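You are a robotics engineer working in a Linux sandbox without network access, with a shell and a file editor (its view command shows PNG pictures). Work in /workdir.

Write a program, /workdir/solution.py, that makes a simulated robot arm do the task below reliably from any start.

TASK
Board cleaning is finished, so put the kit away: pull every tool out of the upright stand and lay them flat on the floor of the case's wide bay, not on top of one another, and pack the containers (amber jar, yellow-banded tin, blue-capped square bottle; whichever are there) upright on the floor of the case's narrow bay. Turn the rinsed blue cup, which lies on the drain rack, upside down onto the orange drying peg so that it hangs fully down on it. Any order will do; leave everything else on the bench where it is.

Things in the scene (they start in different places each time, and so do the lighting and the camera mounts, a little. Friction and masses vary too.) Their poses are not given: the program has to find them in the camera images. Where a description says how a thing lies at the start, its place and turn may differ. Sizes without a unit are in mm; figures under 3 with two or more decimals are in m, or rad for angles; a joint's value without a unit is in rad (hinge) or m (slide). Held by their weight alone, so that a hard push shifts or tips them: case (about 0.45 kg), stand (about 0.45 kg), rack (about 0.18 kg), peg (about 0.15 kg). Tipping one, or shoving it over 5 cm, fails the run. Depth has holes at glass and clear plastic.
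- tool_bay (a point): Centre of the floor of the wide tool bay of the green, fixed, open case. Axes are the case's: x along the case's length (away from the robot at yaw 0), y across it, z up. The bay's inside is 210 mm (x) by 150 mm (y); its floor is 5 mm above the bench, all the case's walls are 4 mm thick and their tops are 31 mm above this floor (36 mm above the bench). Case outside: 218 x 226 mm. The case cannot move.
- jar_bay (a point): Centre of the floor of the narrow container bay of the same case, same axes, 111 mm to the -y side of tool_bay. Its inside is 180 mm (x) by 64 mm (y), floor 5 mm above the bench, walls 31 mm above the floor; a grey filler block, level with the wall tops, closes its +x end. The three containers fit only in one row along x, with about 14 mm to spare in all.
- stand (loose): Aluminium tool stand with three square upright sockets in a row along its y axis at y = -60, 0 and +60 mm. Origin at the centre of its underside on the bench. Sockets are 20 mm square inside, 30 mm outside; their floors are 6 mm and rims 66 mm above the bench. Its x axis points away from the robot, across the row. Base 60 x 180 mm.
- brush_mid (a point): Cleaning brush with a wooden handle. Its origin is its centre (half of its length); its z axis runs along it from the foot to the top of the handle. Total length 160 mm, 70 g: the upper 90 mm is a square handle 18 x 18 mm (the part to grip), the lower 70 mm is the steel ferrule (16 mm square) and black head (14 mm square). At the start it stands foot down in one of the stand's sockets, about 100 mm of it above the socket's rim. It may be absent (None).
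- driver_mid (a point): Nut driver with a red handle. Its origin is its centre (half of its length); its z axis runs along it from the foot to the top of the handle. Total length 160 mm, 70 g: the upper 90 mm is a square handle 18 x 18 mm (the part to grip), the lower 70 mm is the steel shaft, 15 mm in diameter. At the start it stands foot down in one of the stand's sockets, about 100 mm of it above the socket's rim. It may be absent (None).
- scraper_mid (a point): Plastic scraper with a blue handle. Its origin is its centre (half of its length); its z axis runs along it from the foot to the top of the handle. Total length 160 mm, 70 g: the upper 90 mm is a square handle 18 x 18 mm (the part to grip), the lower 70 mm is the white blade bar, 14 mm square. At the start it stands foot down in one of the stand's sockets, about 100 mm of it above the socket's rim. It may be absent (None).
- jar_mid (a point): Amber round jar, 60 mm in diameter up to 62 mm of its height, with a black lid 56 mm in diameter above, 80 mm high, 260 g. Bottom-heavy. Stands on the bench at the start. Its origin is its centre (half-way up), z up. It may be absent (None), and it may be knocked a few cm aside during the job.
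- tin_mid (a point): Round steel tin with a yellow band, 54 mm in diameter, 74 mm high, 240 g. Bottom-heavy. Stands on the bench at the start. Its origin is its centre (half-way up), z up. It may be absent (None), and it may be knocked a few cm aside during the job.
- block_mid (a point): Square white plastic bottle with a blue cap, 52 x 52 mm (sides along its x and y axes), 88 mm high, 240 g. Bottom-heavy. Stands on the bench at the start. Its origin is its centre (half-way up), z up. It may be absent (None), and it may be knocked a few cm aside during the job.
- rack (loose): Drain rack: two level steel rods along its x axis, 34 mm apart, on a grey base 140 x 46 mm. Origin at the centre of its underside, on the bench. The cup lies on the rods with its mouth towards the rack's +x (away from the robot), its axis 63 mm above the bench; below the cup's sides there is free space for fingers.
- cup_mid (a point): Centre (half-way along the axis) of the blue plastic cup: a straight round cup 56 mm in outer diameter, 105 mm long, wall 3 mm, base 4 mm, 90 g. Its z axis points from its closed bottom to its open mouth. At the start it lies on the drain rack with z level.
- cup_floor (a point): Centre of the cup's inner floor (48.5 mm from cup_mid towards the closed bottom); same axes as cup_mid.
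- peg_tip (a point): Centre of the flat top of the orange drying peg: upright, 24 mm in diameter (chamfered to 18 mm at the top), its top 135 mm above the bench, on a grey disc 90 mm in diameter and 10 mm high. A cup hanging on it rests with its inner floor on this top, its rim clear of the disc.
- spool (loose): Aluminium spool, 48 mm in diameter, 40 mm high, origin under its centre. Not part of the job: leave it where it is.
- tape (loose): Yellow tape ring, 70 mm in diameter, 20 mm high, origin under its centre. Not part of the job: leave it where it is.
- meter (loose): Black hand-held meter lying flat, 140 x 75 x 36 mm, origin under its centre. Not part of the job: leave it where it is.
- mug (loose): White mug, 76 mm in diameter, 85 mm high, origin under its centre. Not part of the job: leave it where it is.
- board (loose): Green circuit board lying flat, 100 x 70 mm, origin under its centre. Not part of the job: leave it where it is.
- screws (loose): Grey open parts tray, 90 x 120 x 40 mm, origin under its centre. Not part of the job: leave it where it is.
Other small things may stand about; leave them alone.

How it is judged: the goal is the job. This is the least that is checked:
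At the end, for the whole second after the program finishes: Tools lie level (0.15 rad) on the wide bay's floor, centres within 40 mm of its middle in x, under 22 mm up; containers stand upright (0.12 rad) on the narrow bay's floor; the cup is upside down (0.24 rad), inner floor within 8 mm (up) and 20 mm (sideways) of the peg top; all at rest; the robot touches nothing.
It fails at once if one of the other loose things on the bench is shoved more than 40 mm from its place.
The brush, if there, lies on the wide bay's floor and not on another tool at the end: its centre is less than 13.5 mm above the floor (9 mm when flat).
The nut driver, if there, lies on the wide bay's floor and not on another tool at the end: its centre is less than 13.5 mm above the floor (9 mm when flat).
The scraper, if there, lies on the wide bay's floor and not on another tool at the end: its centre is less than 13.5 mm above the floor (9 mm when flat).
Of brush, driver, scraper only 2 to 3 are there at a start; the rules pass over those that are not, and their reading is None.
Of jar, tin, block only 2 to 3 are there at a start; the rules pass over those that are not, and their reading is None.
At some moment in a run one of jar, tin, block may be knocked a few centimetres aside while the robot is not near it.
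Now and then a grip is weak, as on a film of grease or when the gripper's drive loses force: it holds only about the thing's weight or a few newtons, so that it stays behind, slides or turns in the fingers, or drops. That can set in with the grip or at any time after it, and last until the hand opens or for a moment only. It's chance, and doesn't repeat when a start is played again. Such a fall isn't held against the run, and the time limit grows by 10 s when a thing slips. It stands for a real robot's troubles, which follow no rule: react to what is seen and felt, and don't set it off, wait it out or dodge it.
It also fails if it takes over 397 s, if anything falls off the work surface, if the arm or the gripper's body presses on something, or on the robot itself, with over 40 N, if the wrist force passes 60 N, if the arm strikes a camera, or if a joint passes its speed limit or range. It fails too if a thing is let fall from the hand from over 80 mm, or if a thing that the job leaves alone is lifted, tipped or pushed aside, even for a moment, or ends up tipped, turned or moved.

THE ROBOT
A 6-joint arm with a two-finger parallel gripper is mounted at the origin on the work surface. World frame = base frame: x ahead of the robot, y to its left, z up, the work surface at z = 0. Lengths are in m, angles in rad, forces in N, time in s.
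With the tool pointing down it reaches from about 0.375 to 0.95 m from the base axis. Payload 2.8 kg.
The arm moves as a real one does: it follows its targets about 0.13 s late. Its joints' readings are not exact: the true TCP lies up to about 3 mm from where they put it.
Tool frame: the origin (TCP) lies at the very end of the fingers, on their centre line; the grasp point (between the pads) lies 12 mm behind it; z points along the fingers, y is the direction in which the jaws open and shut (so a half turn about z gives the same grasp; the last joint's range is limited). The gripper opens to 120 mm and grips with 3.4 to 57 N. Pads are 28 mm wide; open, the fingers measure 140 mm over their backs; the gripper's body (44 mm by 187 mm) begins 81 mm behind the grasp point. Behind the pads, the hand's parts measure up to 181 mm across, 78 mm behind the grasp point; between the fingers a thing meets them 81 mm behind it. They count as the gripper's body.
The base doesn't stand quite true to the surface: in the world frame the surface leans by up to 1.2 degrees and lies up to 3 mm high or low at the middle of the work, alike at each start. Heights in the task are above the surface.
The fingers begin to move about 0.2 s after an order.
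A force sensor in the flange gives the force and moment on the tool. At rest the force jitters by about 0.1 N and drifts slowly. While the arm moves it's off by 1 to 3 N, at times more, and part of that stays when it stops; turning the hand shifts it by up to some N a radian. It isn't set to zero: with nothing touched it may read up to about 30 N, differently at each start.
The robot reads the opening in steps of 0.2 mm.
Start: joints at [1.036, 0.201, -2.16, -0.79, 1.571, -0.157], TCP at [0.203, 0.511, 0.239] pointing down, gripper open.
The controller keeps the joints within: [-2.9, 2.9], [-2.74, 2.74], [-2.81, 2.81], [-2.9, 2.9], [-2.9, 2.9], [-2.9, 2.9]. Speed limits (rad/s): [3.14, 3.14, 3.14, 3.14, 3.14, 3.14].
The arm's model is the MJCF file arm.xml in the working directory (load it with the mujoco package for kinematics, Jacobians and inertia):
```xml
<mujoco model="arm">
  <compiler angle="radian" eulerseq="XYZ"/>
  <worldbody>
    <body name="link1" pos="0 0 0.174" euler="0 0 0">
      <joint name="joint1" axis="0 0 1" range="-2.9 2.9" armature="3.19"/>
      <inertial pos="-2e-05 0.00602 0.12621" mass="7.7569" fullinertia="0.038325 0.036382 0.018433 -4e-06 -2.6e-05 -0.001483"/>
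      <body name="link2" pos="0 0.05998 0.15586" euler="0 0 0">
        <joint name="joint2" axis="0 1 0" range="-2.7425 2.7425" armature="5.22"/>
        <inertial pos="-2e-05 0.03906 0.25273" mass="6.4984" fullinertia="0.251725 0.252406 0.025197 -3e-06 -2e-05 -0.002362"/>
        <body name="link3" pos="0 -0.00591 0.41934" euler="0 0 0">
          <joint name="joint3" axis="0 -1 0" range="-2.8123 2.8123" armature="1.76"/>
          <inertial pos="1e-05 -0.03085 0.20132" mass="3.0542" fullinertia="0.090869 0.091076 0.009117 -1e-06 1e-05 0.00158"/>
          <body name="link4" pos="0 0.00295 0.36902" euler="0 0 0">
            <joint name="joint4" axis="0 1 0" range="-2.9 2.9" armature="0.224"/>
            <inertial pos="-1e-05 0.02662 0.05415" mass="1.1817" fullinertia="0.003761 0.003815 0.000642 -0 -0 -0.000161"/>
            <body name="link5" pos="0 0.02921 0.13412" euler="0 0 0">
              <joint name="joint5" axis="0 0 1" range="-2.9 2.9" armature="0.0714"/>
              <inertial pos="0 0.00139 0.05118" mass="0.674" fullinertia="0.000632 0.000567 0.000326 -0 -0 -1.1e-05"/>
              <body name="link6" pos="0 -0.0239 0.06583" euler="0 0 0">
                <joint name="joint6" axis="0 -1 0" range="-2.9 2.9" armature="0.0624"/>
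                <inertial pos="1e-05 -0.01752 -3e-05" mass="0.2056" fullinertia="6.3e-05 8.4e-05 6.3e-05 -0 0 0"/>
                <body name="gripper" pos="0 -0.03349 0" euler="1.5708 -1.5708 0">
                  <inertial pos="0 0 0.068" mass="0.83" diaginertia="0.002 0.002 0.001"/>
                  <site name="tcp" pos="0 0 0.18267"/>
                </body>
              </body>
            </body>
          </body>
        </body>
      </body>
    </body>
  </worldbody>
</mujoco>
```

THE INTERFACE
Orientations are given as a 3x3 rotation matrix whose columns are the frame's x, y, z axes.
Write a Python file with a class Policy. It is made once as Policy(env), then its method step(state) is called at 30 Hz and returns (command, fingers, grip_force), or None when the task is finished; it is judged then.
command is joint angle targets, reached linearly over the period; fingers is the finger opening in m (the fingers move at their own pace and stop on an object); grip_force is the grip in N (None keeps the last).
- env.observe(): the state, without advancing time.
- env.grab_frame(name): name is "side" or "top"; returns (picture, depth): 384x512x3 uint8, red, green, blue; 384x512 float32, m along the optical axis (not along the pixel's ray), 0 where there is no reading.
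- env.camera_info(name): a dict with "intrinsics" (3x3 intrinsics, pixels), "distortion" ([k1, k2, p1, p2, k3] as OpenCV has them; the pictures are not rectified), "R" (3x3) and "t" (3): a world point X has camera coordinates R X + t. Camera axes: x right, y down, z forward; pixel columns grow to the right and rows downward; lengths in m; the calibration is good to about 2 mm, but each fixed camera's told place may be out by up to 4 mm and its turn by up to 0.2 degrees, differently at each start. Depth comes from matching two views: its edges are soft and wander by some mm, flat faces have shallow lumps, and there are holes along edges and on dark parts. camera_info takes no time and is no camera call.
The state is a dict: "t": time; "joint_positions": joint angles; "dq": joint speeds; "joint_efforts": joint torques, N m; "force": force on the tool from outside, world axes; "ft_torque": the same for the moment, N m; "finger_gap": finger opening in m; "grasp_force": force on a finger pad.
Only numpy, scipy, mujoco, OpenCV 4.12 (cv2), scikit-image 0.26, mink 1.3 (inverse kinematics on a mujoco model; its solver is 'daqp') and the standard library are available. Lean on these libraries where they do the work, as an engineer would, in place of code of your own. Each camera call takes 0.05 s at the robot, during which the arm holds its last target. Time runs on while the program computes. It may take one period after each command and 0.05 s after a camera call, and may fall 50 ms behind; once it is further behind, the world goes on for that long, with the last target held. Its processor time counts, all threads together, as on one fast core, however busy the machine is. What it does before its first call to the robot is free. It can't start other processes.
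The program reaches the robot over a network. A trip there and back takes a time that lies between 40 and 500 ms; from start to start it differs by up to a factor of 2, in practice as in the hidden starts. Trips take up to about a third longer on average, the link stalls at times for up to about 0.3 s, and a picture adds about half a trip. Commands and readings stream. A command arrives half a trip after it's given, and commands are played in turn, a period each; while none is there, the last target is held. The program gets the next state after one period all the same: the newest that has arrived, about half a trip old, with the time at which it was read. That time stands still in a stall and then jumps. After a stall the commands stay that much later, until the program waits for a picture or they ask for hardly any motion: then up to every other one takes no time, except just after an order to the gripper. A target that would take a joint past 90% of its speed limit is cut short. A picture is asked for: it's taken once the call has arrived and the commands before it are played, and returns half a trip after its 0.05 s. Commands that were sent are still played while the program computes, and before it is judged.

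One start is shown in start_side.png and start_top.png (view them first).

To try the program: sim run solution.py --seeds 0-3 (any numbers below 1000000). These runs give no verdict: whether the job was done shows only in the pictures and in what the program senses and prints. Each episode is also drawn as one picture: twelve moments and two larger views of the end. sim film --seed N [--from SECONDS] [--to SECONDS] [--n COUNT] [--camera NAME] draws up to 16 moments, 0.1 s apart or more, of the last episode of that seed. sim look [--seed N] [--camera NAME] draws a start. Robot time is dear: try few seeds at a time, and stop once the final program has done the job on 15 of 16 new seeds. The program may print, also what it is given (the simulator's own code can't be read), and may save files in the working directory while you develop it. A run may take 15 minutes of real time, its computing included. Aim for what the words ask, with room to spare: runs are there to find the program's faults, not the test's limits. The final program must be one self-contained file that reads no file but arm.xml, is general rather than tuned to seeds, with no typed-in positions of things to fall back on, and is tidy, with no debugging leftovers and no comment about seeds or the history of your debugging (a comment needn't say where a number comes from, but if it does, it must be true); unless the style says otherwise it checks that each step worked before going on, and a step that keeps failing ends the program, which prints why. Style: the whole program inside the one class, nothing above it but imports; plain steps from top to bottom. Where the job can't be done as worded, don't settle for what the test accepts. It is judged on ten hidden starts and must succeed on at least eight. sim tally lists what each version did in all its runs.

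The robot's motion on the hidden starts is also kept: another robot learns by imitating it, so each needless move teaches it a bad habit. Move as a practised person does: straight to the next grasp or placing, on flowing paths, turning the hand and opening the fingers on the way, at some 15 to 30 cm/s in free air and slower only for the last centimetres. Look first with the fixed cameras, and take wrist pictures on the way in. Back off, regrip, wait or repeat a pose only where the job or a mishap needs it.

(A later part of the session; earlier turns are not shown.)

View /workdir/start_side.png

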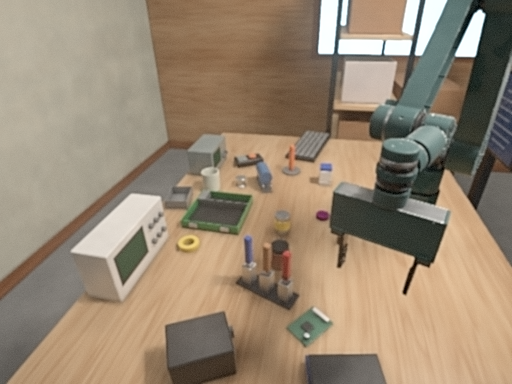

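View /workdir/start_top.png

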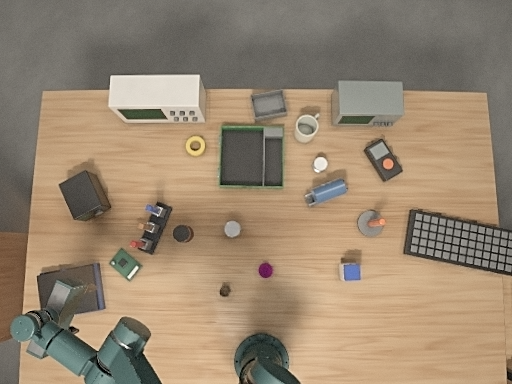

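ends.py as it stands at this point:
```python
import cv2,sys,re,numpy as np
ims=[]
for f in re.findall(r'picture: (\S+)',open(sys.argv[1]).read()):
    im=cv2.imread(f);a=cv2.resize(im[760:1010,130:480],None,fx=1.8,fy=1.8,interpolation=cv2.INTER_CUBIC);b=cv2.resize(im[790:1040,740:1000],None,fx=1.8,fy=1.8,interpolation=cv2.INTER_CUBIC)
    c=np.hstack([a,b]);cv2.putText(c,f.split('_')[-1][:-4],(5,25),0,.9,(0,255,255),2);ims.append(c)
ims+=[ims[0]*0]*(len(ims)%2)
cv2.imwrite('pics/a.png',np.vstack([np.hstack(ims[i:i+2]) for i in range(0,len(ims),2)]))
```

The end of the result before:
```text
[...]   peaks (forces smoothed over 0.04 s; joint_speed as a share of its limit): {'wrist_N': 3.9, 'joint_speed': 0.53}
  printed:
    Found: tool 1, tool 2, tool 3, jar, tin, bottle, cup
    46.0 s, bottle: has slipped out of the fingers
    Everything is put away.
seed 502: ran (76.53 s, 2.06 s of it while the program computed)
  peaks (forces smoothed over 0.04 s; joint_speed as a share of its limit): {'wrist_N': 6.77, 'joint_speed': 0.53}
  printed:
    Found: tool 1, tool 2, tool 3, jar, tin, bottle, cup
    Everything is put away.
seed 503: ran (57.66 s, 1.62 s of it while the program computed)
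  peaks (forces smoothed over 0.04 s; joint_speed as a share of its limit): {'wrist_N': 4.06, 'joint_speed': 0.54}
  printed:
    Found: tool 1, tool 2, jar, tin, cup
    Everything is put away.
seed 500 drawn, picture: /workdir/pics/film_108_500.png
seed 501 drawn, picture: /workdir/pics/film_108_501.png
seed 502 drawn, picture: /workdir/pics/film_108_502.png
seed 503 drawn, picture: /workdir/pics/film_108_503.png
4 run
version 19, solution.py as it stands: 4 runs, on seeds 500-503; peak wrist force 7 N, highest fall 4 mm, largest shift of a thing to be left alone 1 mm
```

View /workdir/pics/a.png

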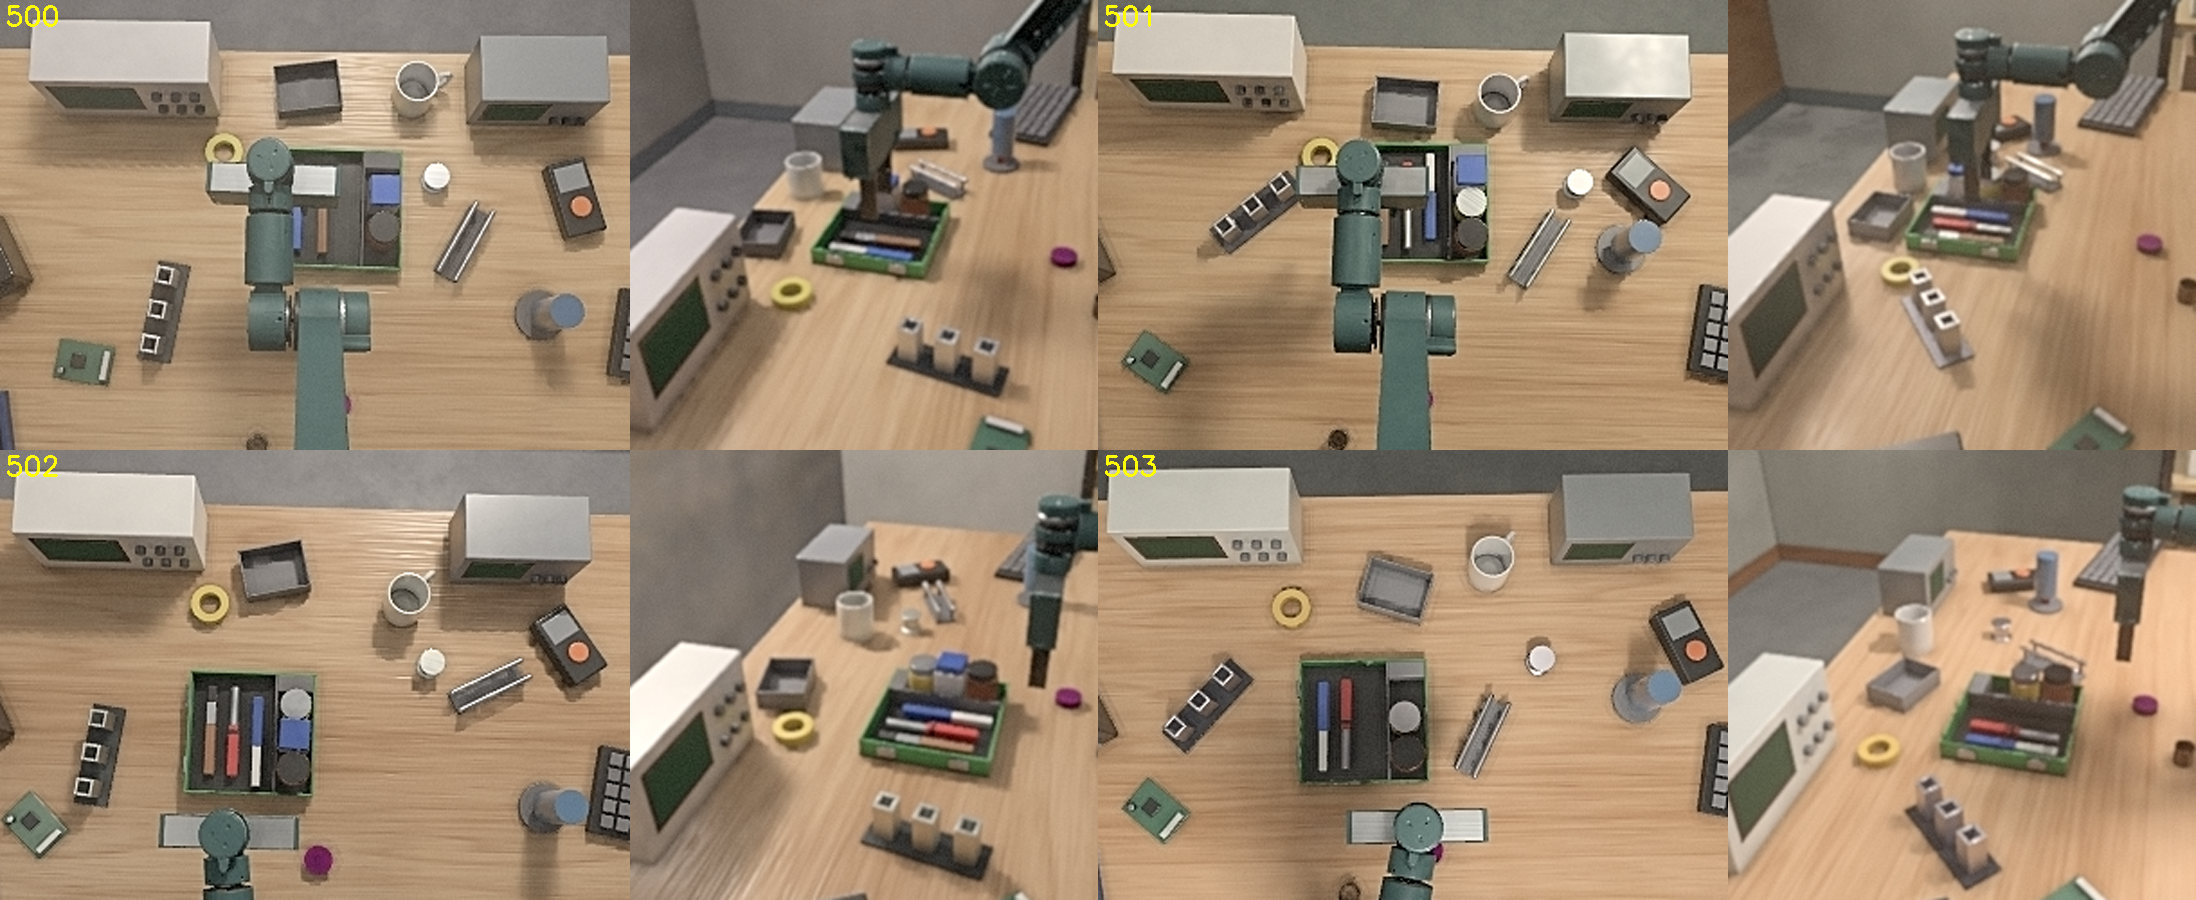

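```bash
cd /workdir && sim run solution.py --seeds 504-507 | tee val2.txt; python ends.py val2.txt; sim tally | tail -1
```

View /workdir/pics/a.png

```text
seed 504: ran (67.58 s, 1.38 s of it while the program computed)
  peaks (forces smoothed over 0.04 s; joint_speed as a share of its limit): {'wrist_N': 3.56, 'joint_speed': 0.53}
  printed:
    Found: tool 1, tool 2, tool 3, tin, bottle, cup
    Everything is put away.
seed 505: ran (70.25 s, 1.73 s of it while the program computed)
  peaks (forces smoothed over 0.04 s; joint_speed as a share of its limit): {'wrist_N': 8.73, 'joint_speed': 0.48}
  printed:
    Found: tool 1, tool 2, tool 3, jar, bottle, cup
    29.6 s, tool 2: has shifted in the fingers
    31.3 s, tool 2: has shifted in the fingers
    Everything is put away.
seed 506: ran (70.18 s, 1.68 s of it while the program computed)
  peaks (forces smoothed over 0.04 s; joint_speed as a share of its limit): {'wrist_N': 7.01, 'joint_speed': 0.43}
  printed:
    Found: tool 1, tool 2, tool 3, tin, bottle, cup
    Everything is put away.
seed 507: ran (67.91 s, 1.41 s of it while the program computed)
  peaks (forces smoothed over 0.04 s; joint_speed as a share of its limit): {'wrist_N': 4.55, 'joint_speed': 0.51}
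  printed:
    Found: tool 1, tool 2, tool 3, tin, bottle, cup
    Everything is put away.
seed 504 drawn, picture: /workdir/pics/film_112_504.png
seed 505 drawn, picture: /workdir/pics/film_112_505.png
seed 506 drawn, picture: /workdir/pics/film_112_506.png
seed 507 drawn, picture: /workdir/pics/film_112_507.png
4 run
version 19, solution.py as it stands: 8 runs, on seeds 500-507; peak wrist force 9 N, highest fall 4 mm, largest shift of a thing to be left alone 3 mm
```

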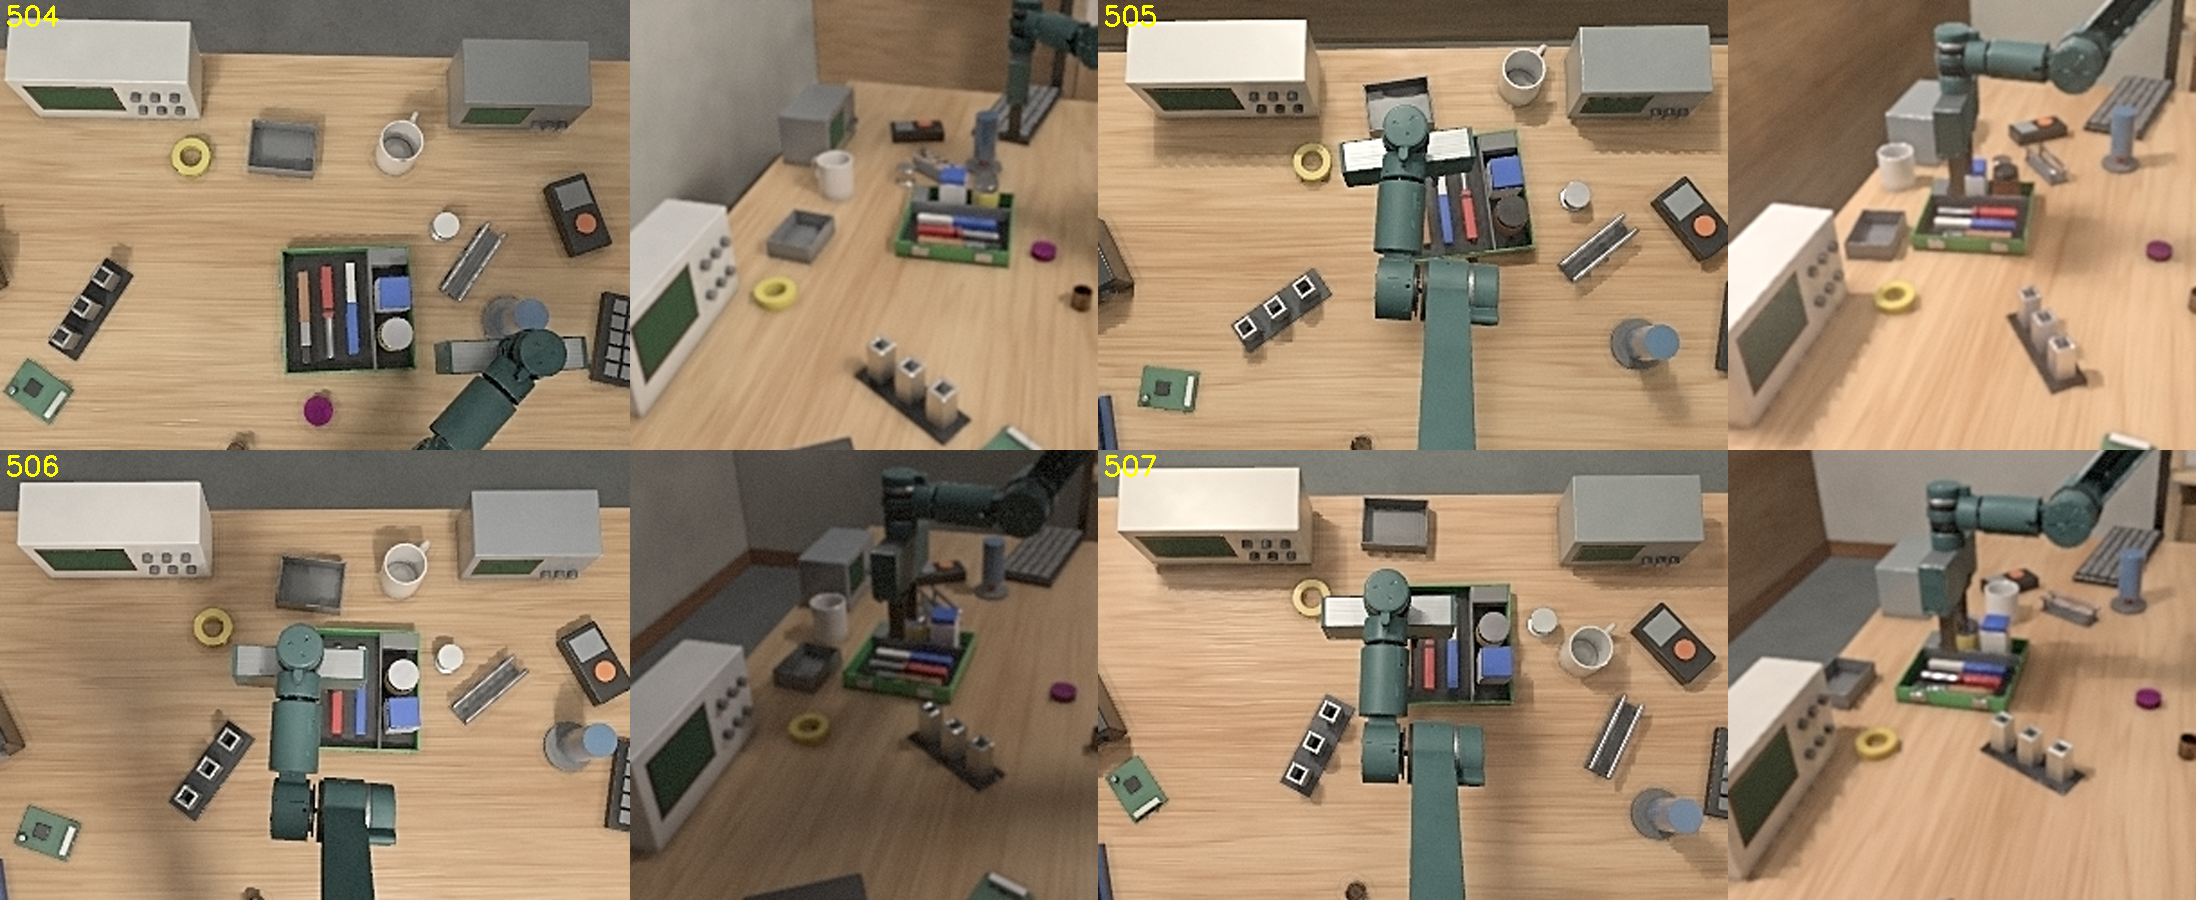

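```bash
cd /workdir && sim run solution.py --seeds 508-511 | tee val3.txt; python ends.py val3.txt; sim tally | tail -1
```

View /workdir/pics/a.png

```text
seed 508: ran (68.13 s, 1.69 s of it while the program computed)
  peaks (forces smoothed over 0.04 s; joint_speed as a share of its limit): {'wrist_N': 3.97, 'joint_speed': 0.54}
  printed:
    Found: tool 1, tool 2, tool 3, jar, tin, cup
    Everything is put away.
seed 509: ran (80.06 s, 1.75 s of it while the program computed)
  peaks (forces smoothed over 0.04 s; joint_speed as a share of its limit): {'wrist_N': 7.5, 'joint_speed': 0.51}
  printed:
    Found: tool 1, tool 2, tool 3, jar, tin, bottle, cup
    Everything is put away.
seed 510: ran (67.25 s, 1.37 s of it while the program computed)
  peaks (forces smoothed over 0.04 s; joint_speed as a share of its limit): {'wrist_N': 3.6, 'joint_speed': 0.55}
  printed:
    Found: tool 1, tool 2, jar, tin, bottle, cup
    47.0 s, case: has been shifted
    Everything is put away.
seed 511: ran (79.58 s, 2.08 s of it while the program computed)
  peaks (forces smoothed over 0.04 s; joint_speed as a share of its limit): {'wrist_N': 6.5, 'joint_speed': 0.54}
  printed:
    Found: tool 1, tool 2, tool 3, jar, tin, bottle, cup
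    Everything is put away.
seed 508 drawn, picture: /workdir/pics/film_116_508.png
seed 509 drawn, picture: /workdir/pics/film_116_509.png
seed 510 drawn, picture: /workdir/pics/film_116_510.png
seed 511 drawn, picture: /workdir/pics/film_116_511.png
4 run
version 19, solution.py as it stands: 12 runs, on seeds 500-511; peak wrist force 9 N, highest fall 4 mm, largest shift of a thing to be left alone 3 mm
```

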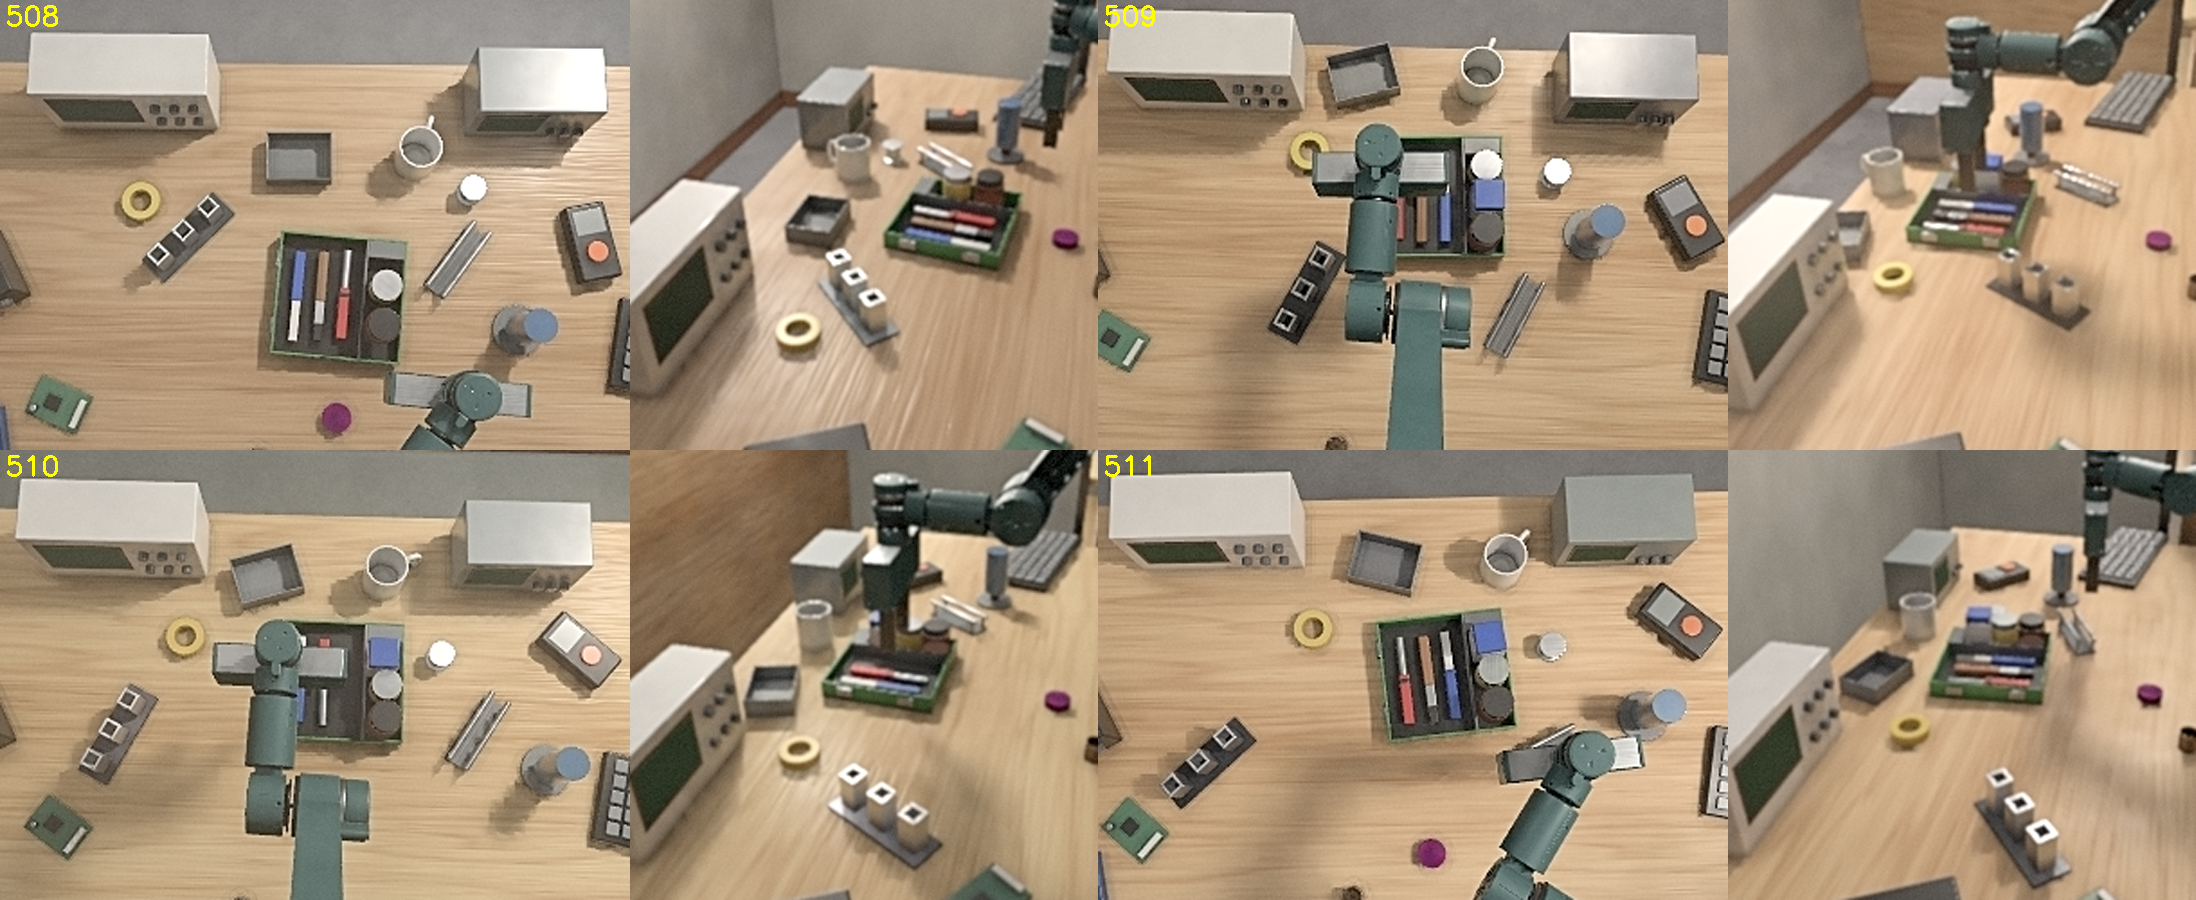

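```bash
cd /workdir && sim run solution.py --seeds 512-515 | tee val4.txt; python ends.py val4.txt; sim tally | tail -1; grep -n -i -E 'seed|debug|dbg|todo|open\(|pickle' solution.py; grep -n -E '^[^ ]' solution.py; wc -l solution.py
```

View /workdir/pics/a.png

```text
seed 512: ran (66.63 s, 1.55 s of it while the program computed)
  peaks (forces smoothed over 0.04 s; joint_speed as a share of its limit): {'wrist_N': 3.9, 'joint_speed': 0.54}
  printed:
    Found: tool 1, tool 2, tool 3, tin, bottle, cup
    Everything is put away.
seed 513: ran (68.19 s, 1.83 s of it while the program computed)
  peaks (forces smoothed over 0.04 s; joint_speed as a share of its limit): {'wrist_N': 3.54, 'joint_speed': 0.55}
  printed:
    Found: tool 1, tool 2, tool 3, tin, bottle, cup
    Everything is put away.
seed 514: ran (65.2 s, 1.71 s of it while the program computed)
  peaks (forces smoothed over 0.04 s; joint_speed as a share of its limit): {'wrist_N': 4.81, 'joint_speed': 0.54}
  printed:
    Found: tool 1, tool 2, jar, tin, bottle, cup
    Everything is put away.
seed 515: ran (67.13 s, 1.49 s of it while the program computed)
  peaks (forces smoothed over 0.04 s; joint_speed as a share of its limit): {'wrist_N': 3.72, 'joint_speed': 0.54}
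  printed:
    Found: tool 1, tool 2, tool 3, jar, tin, cup
    Everything is put away.
seed 512 drawn, picture: /workdir/pics/film_120_512.png
seed 513 drawn, picture: /workdir/pics/film_120_513.png
seed 514 drawn, picture: /workdir/pics/film_120_514.png
seed 515 drawn, picture: /workdir/pics/film_120_515.png
4 run
version 19, solution.py as it stands: 16 runs, on seeds 500-515; peak wrist force 9 N, highest fall 4 mm, largest shift of a thing to be left alone 3 mm
1:import itertools
2:from collections import deque
3:from types import SimpleNamespace as Record
5:import cv2
6:import mink
7:import mujoco
8:import numpy as np
9:from scipy import ndimage
10:from scipy.interpolate import BPoly, PchipInterpolator
11:from scipy.optimize import least_squares
12:from scipy.spatial import cKDTree
13:from scipy.spatial.transform import Rotation
16:class Policy:
1400 solution.py
```

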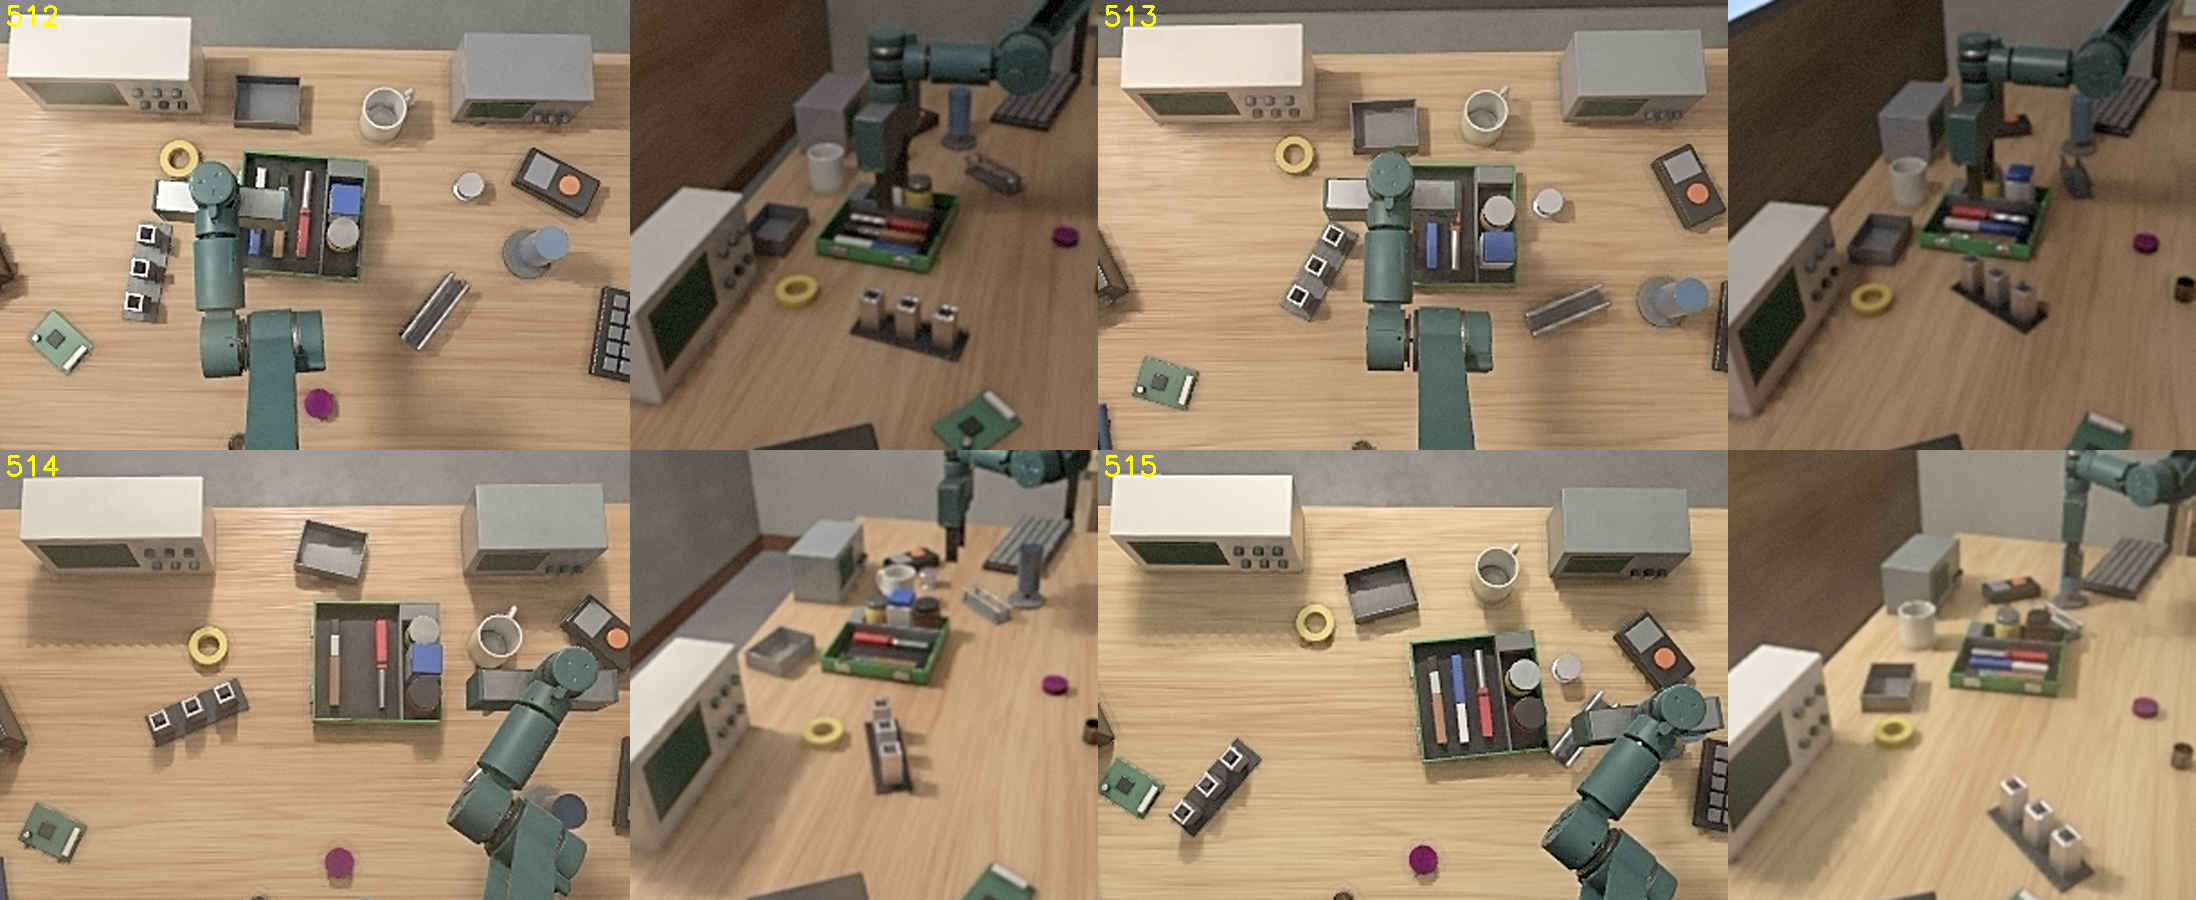

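```bash
cd /workdir && python - <<'E'
import cv2,glob,numpy as np
ims=[]
for s in (500,503,504,505,506,507,508,512,513,515):
    im=cv2.imread(glob.glob('pics/film_*_%d.png'%s)[0])
    c=np.hstack([im[780:1100,80:520],cv2.resize(im[0:225,40:260],(313,320))]).copy();cv2.putText(c,str(s),(5,25),0,.9,(0,255,255),2);ims.append(c)
ims.append(cv2.resize(im[450:675,300:900],(753,320)));ims.append(ims[0]*0)
cv2.imwrite('pics/a.png',np.vstack([np.hstack(ims[i:i+3]) for i in range(0,12,3)]))
E
```

View /workdir/pics/a.png

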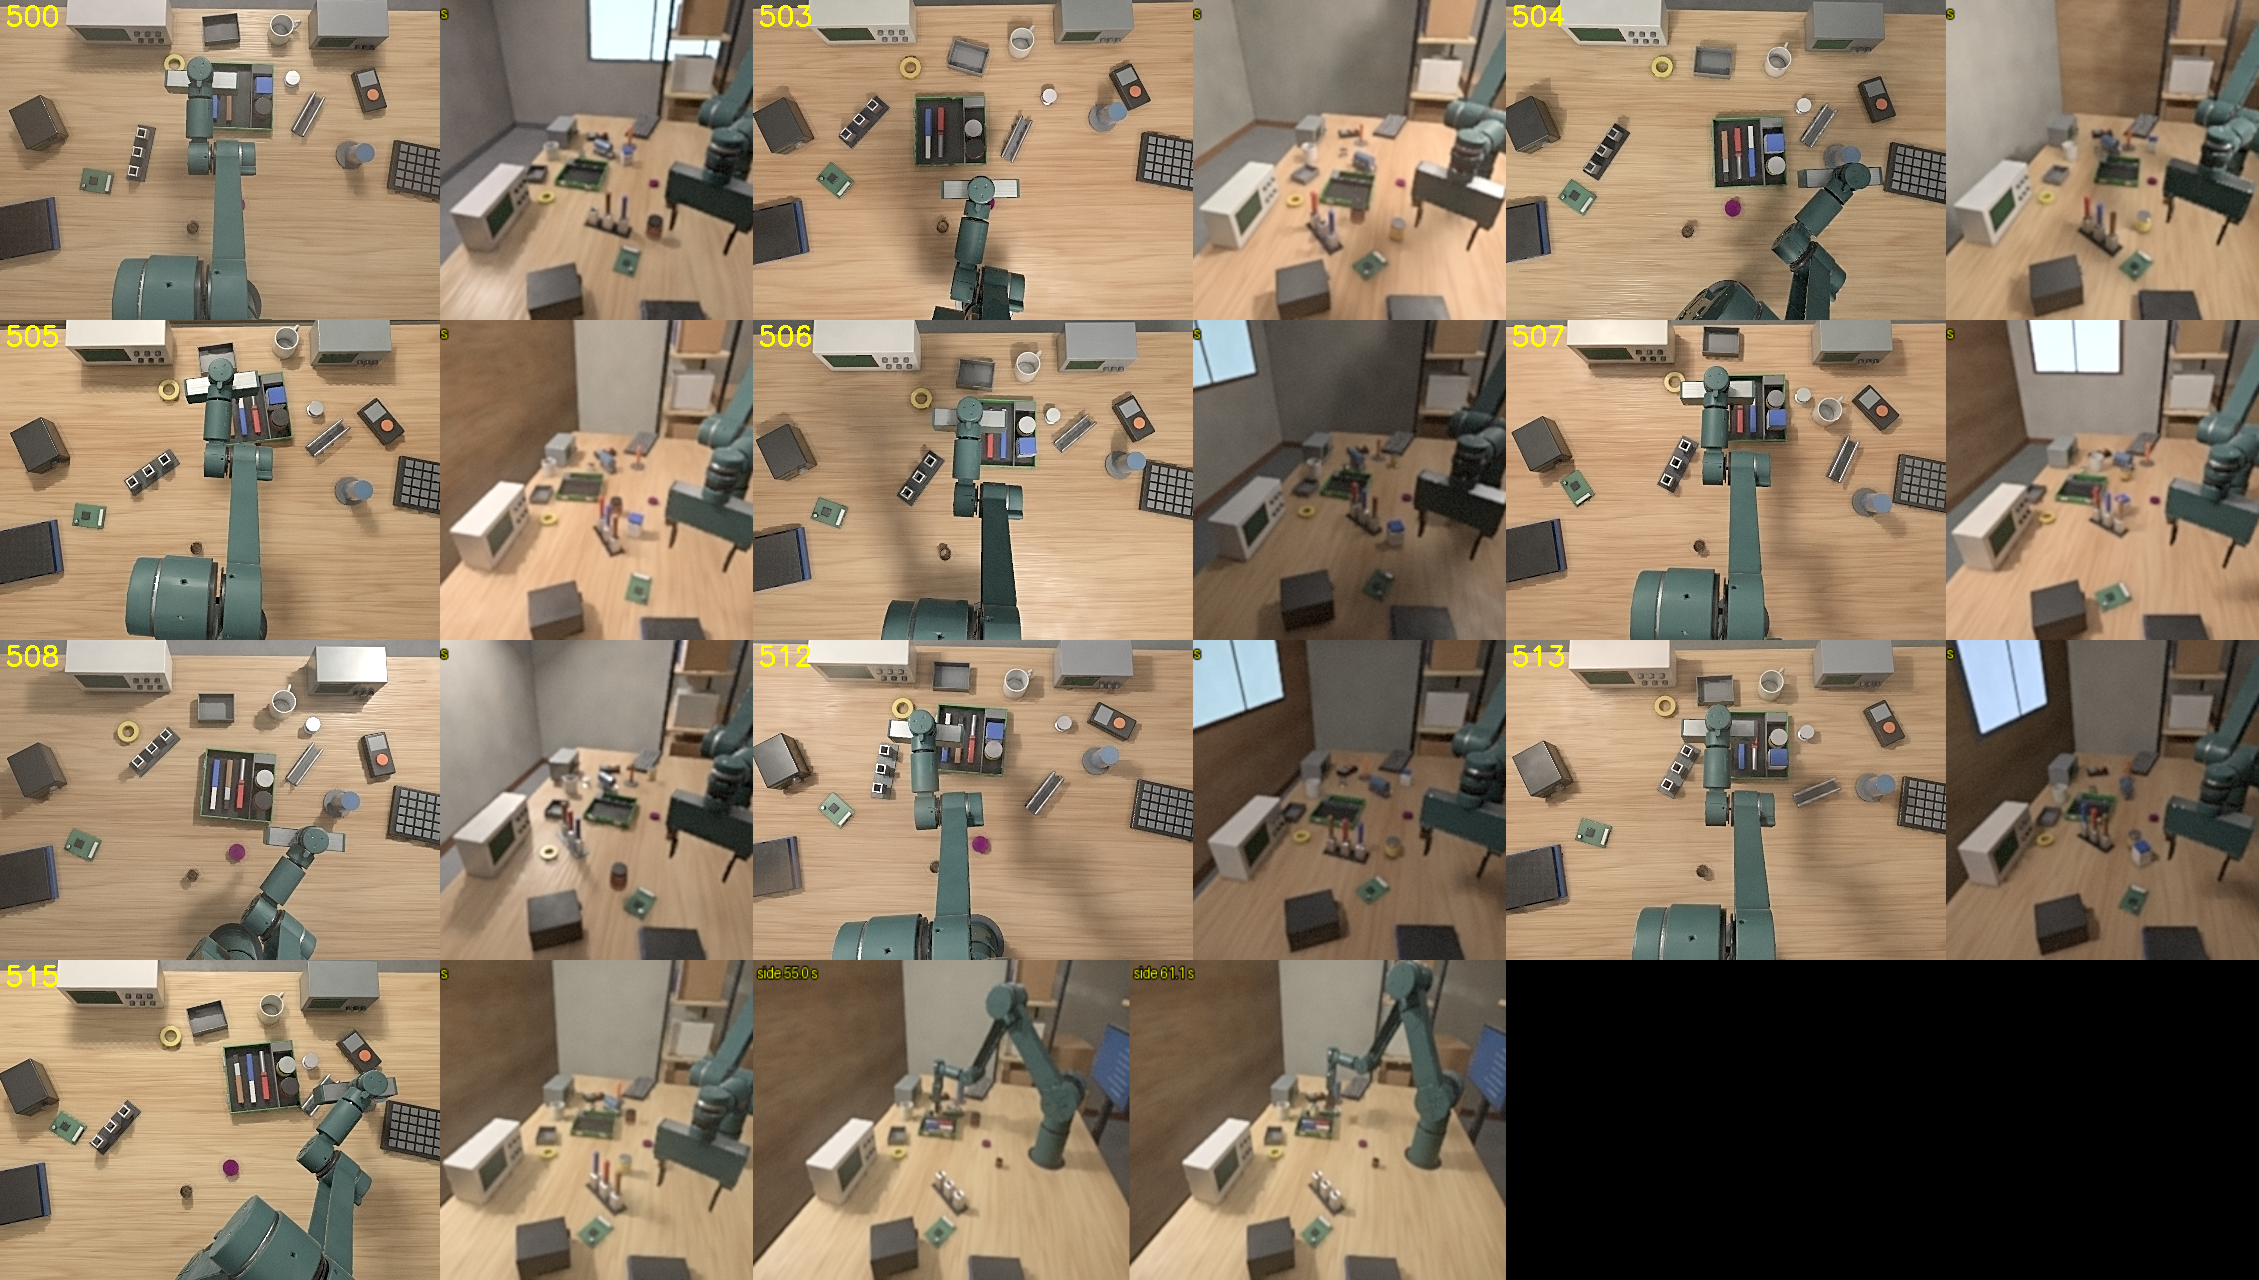

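```bash
cd /workdir && sim film --seed 515 --from 63 --to 64 --n 2 --camera top; cp $(ls -t pics/part_*_515.png | head -1) pics/a.png
```

View /workdir/pics/a.png

```text
picture: /workdir/pics/part_4_515.png
```

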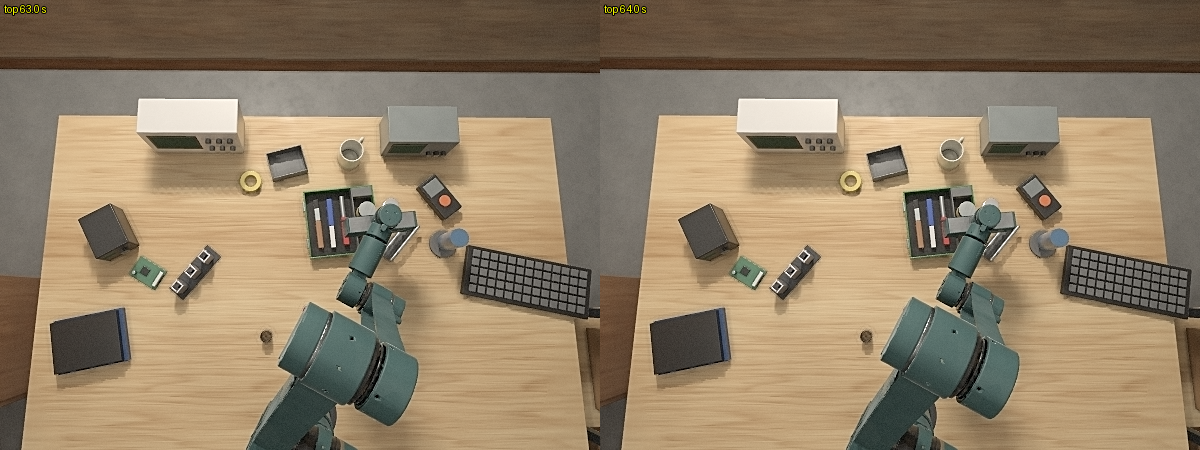

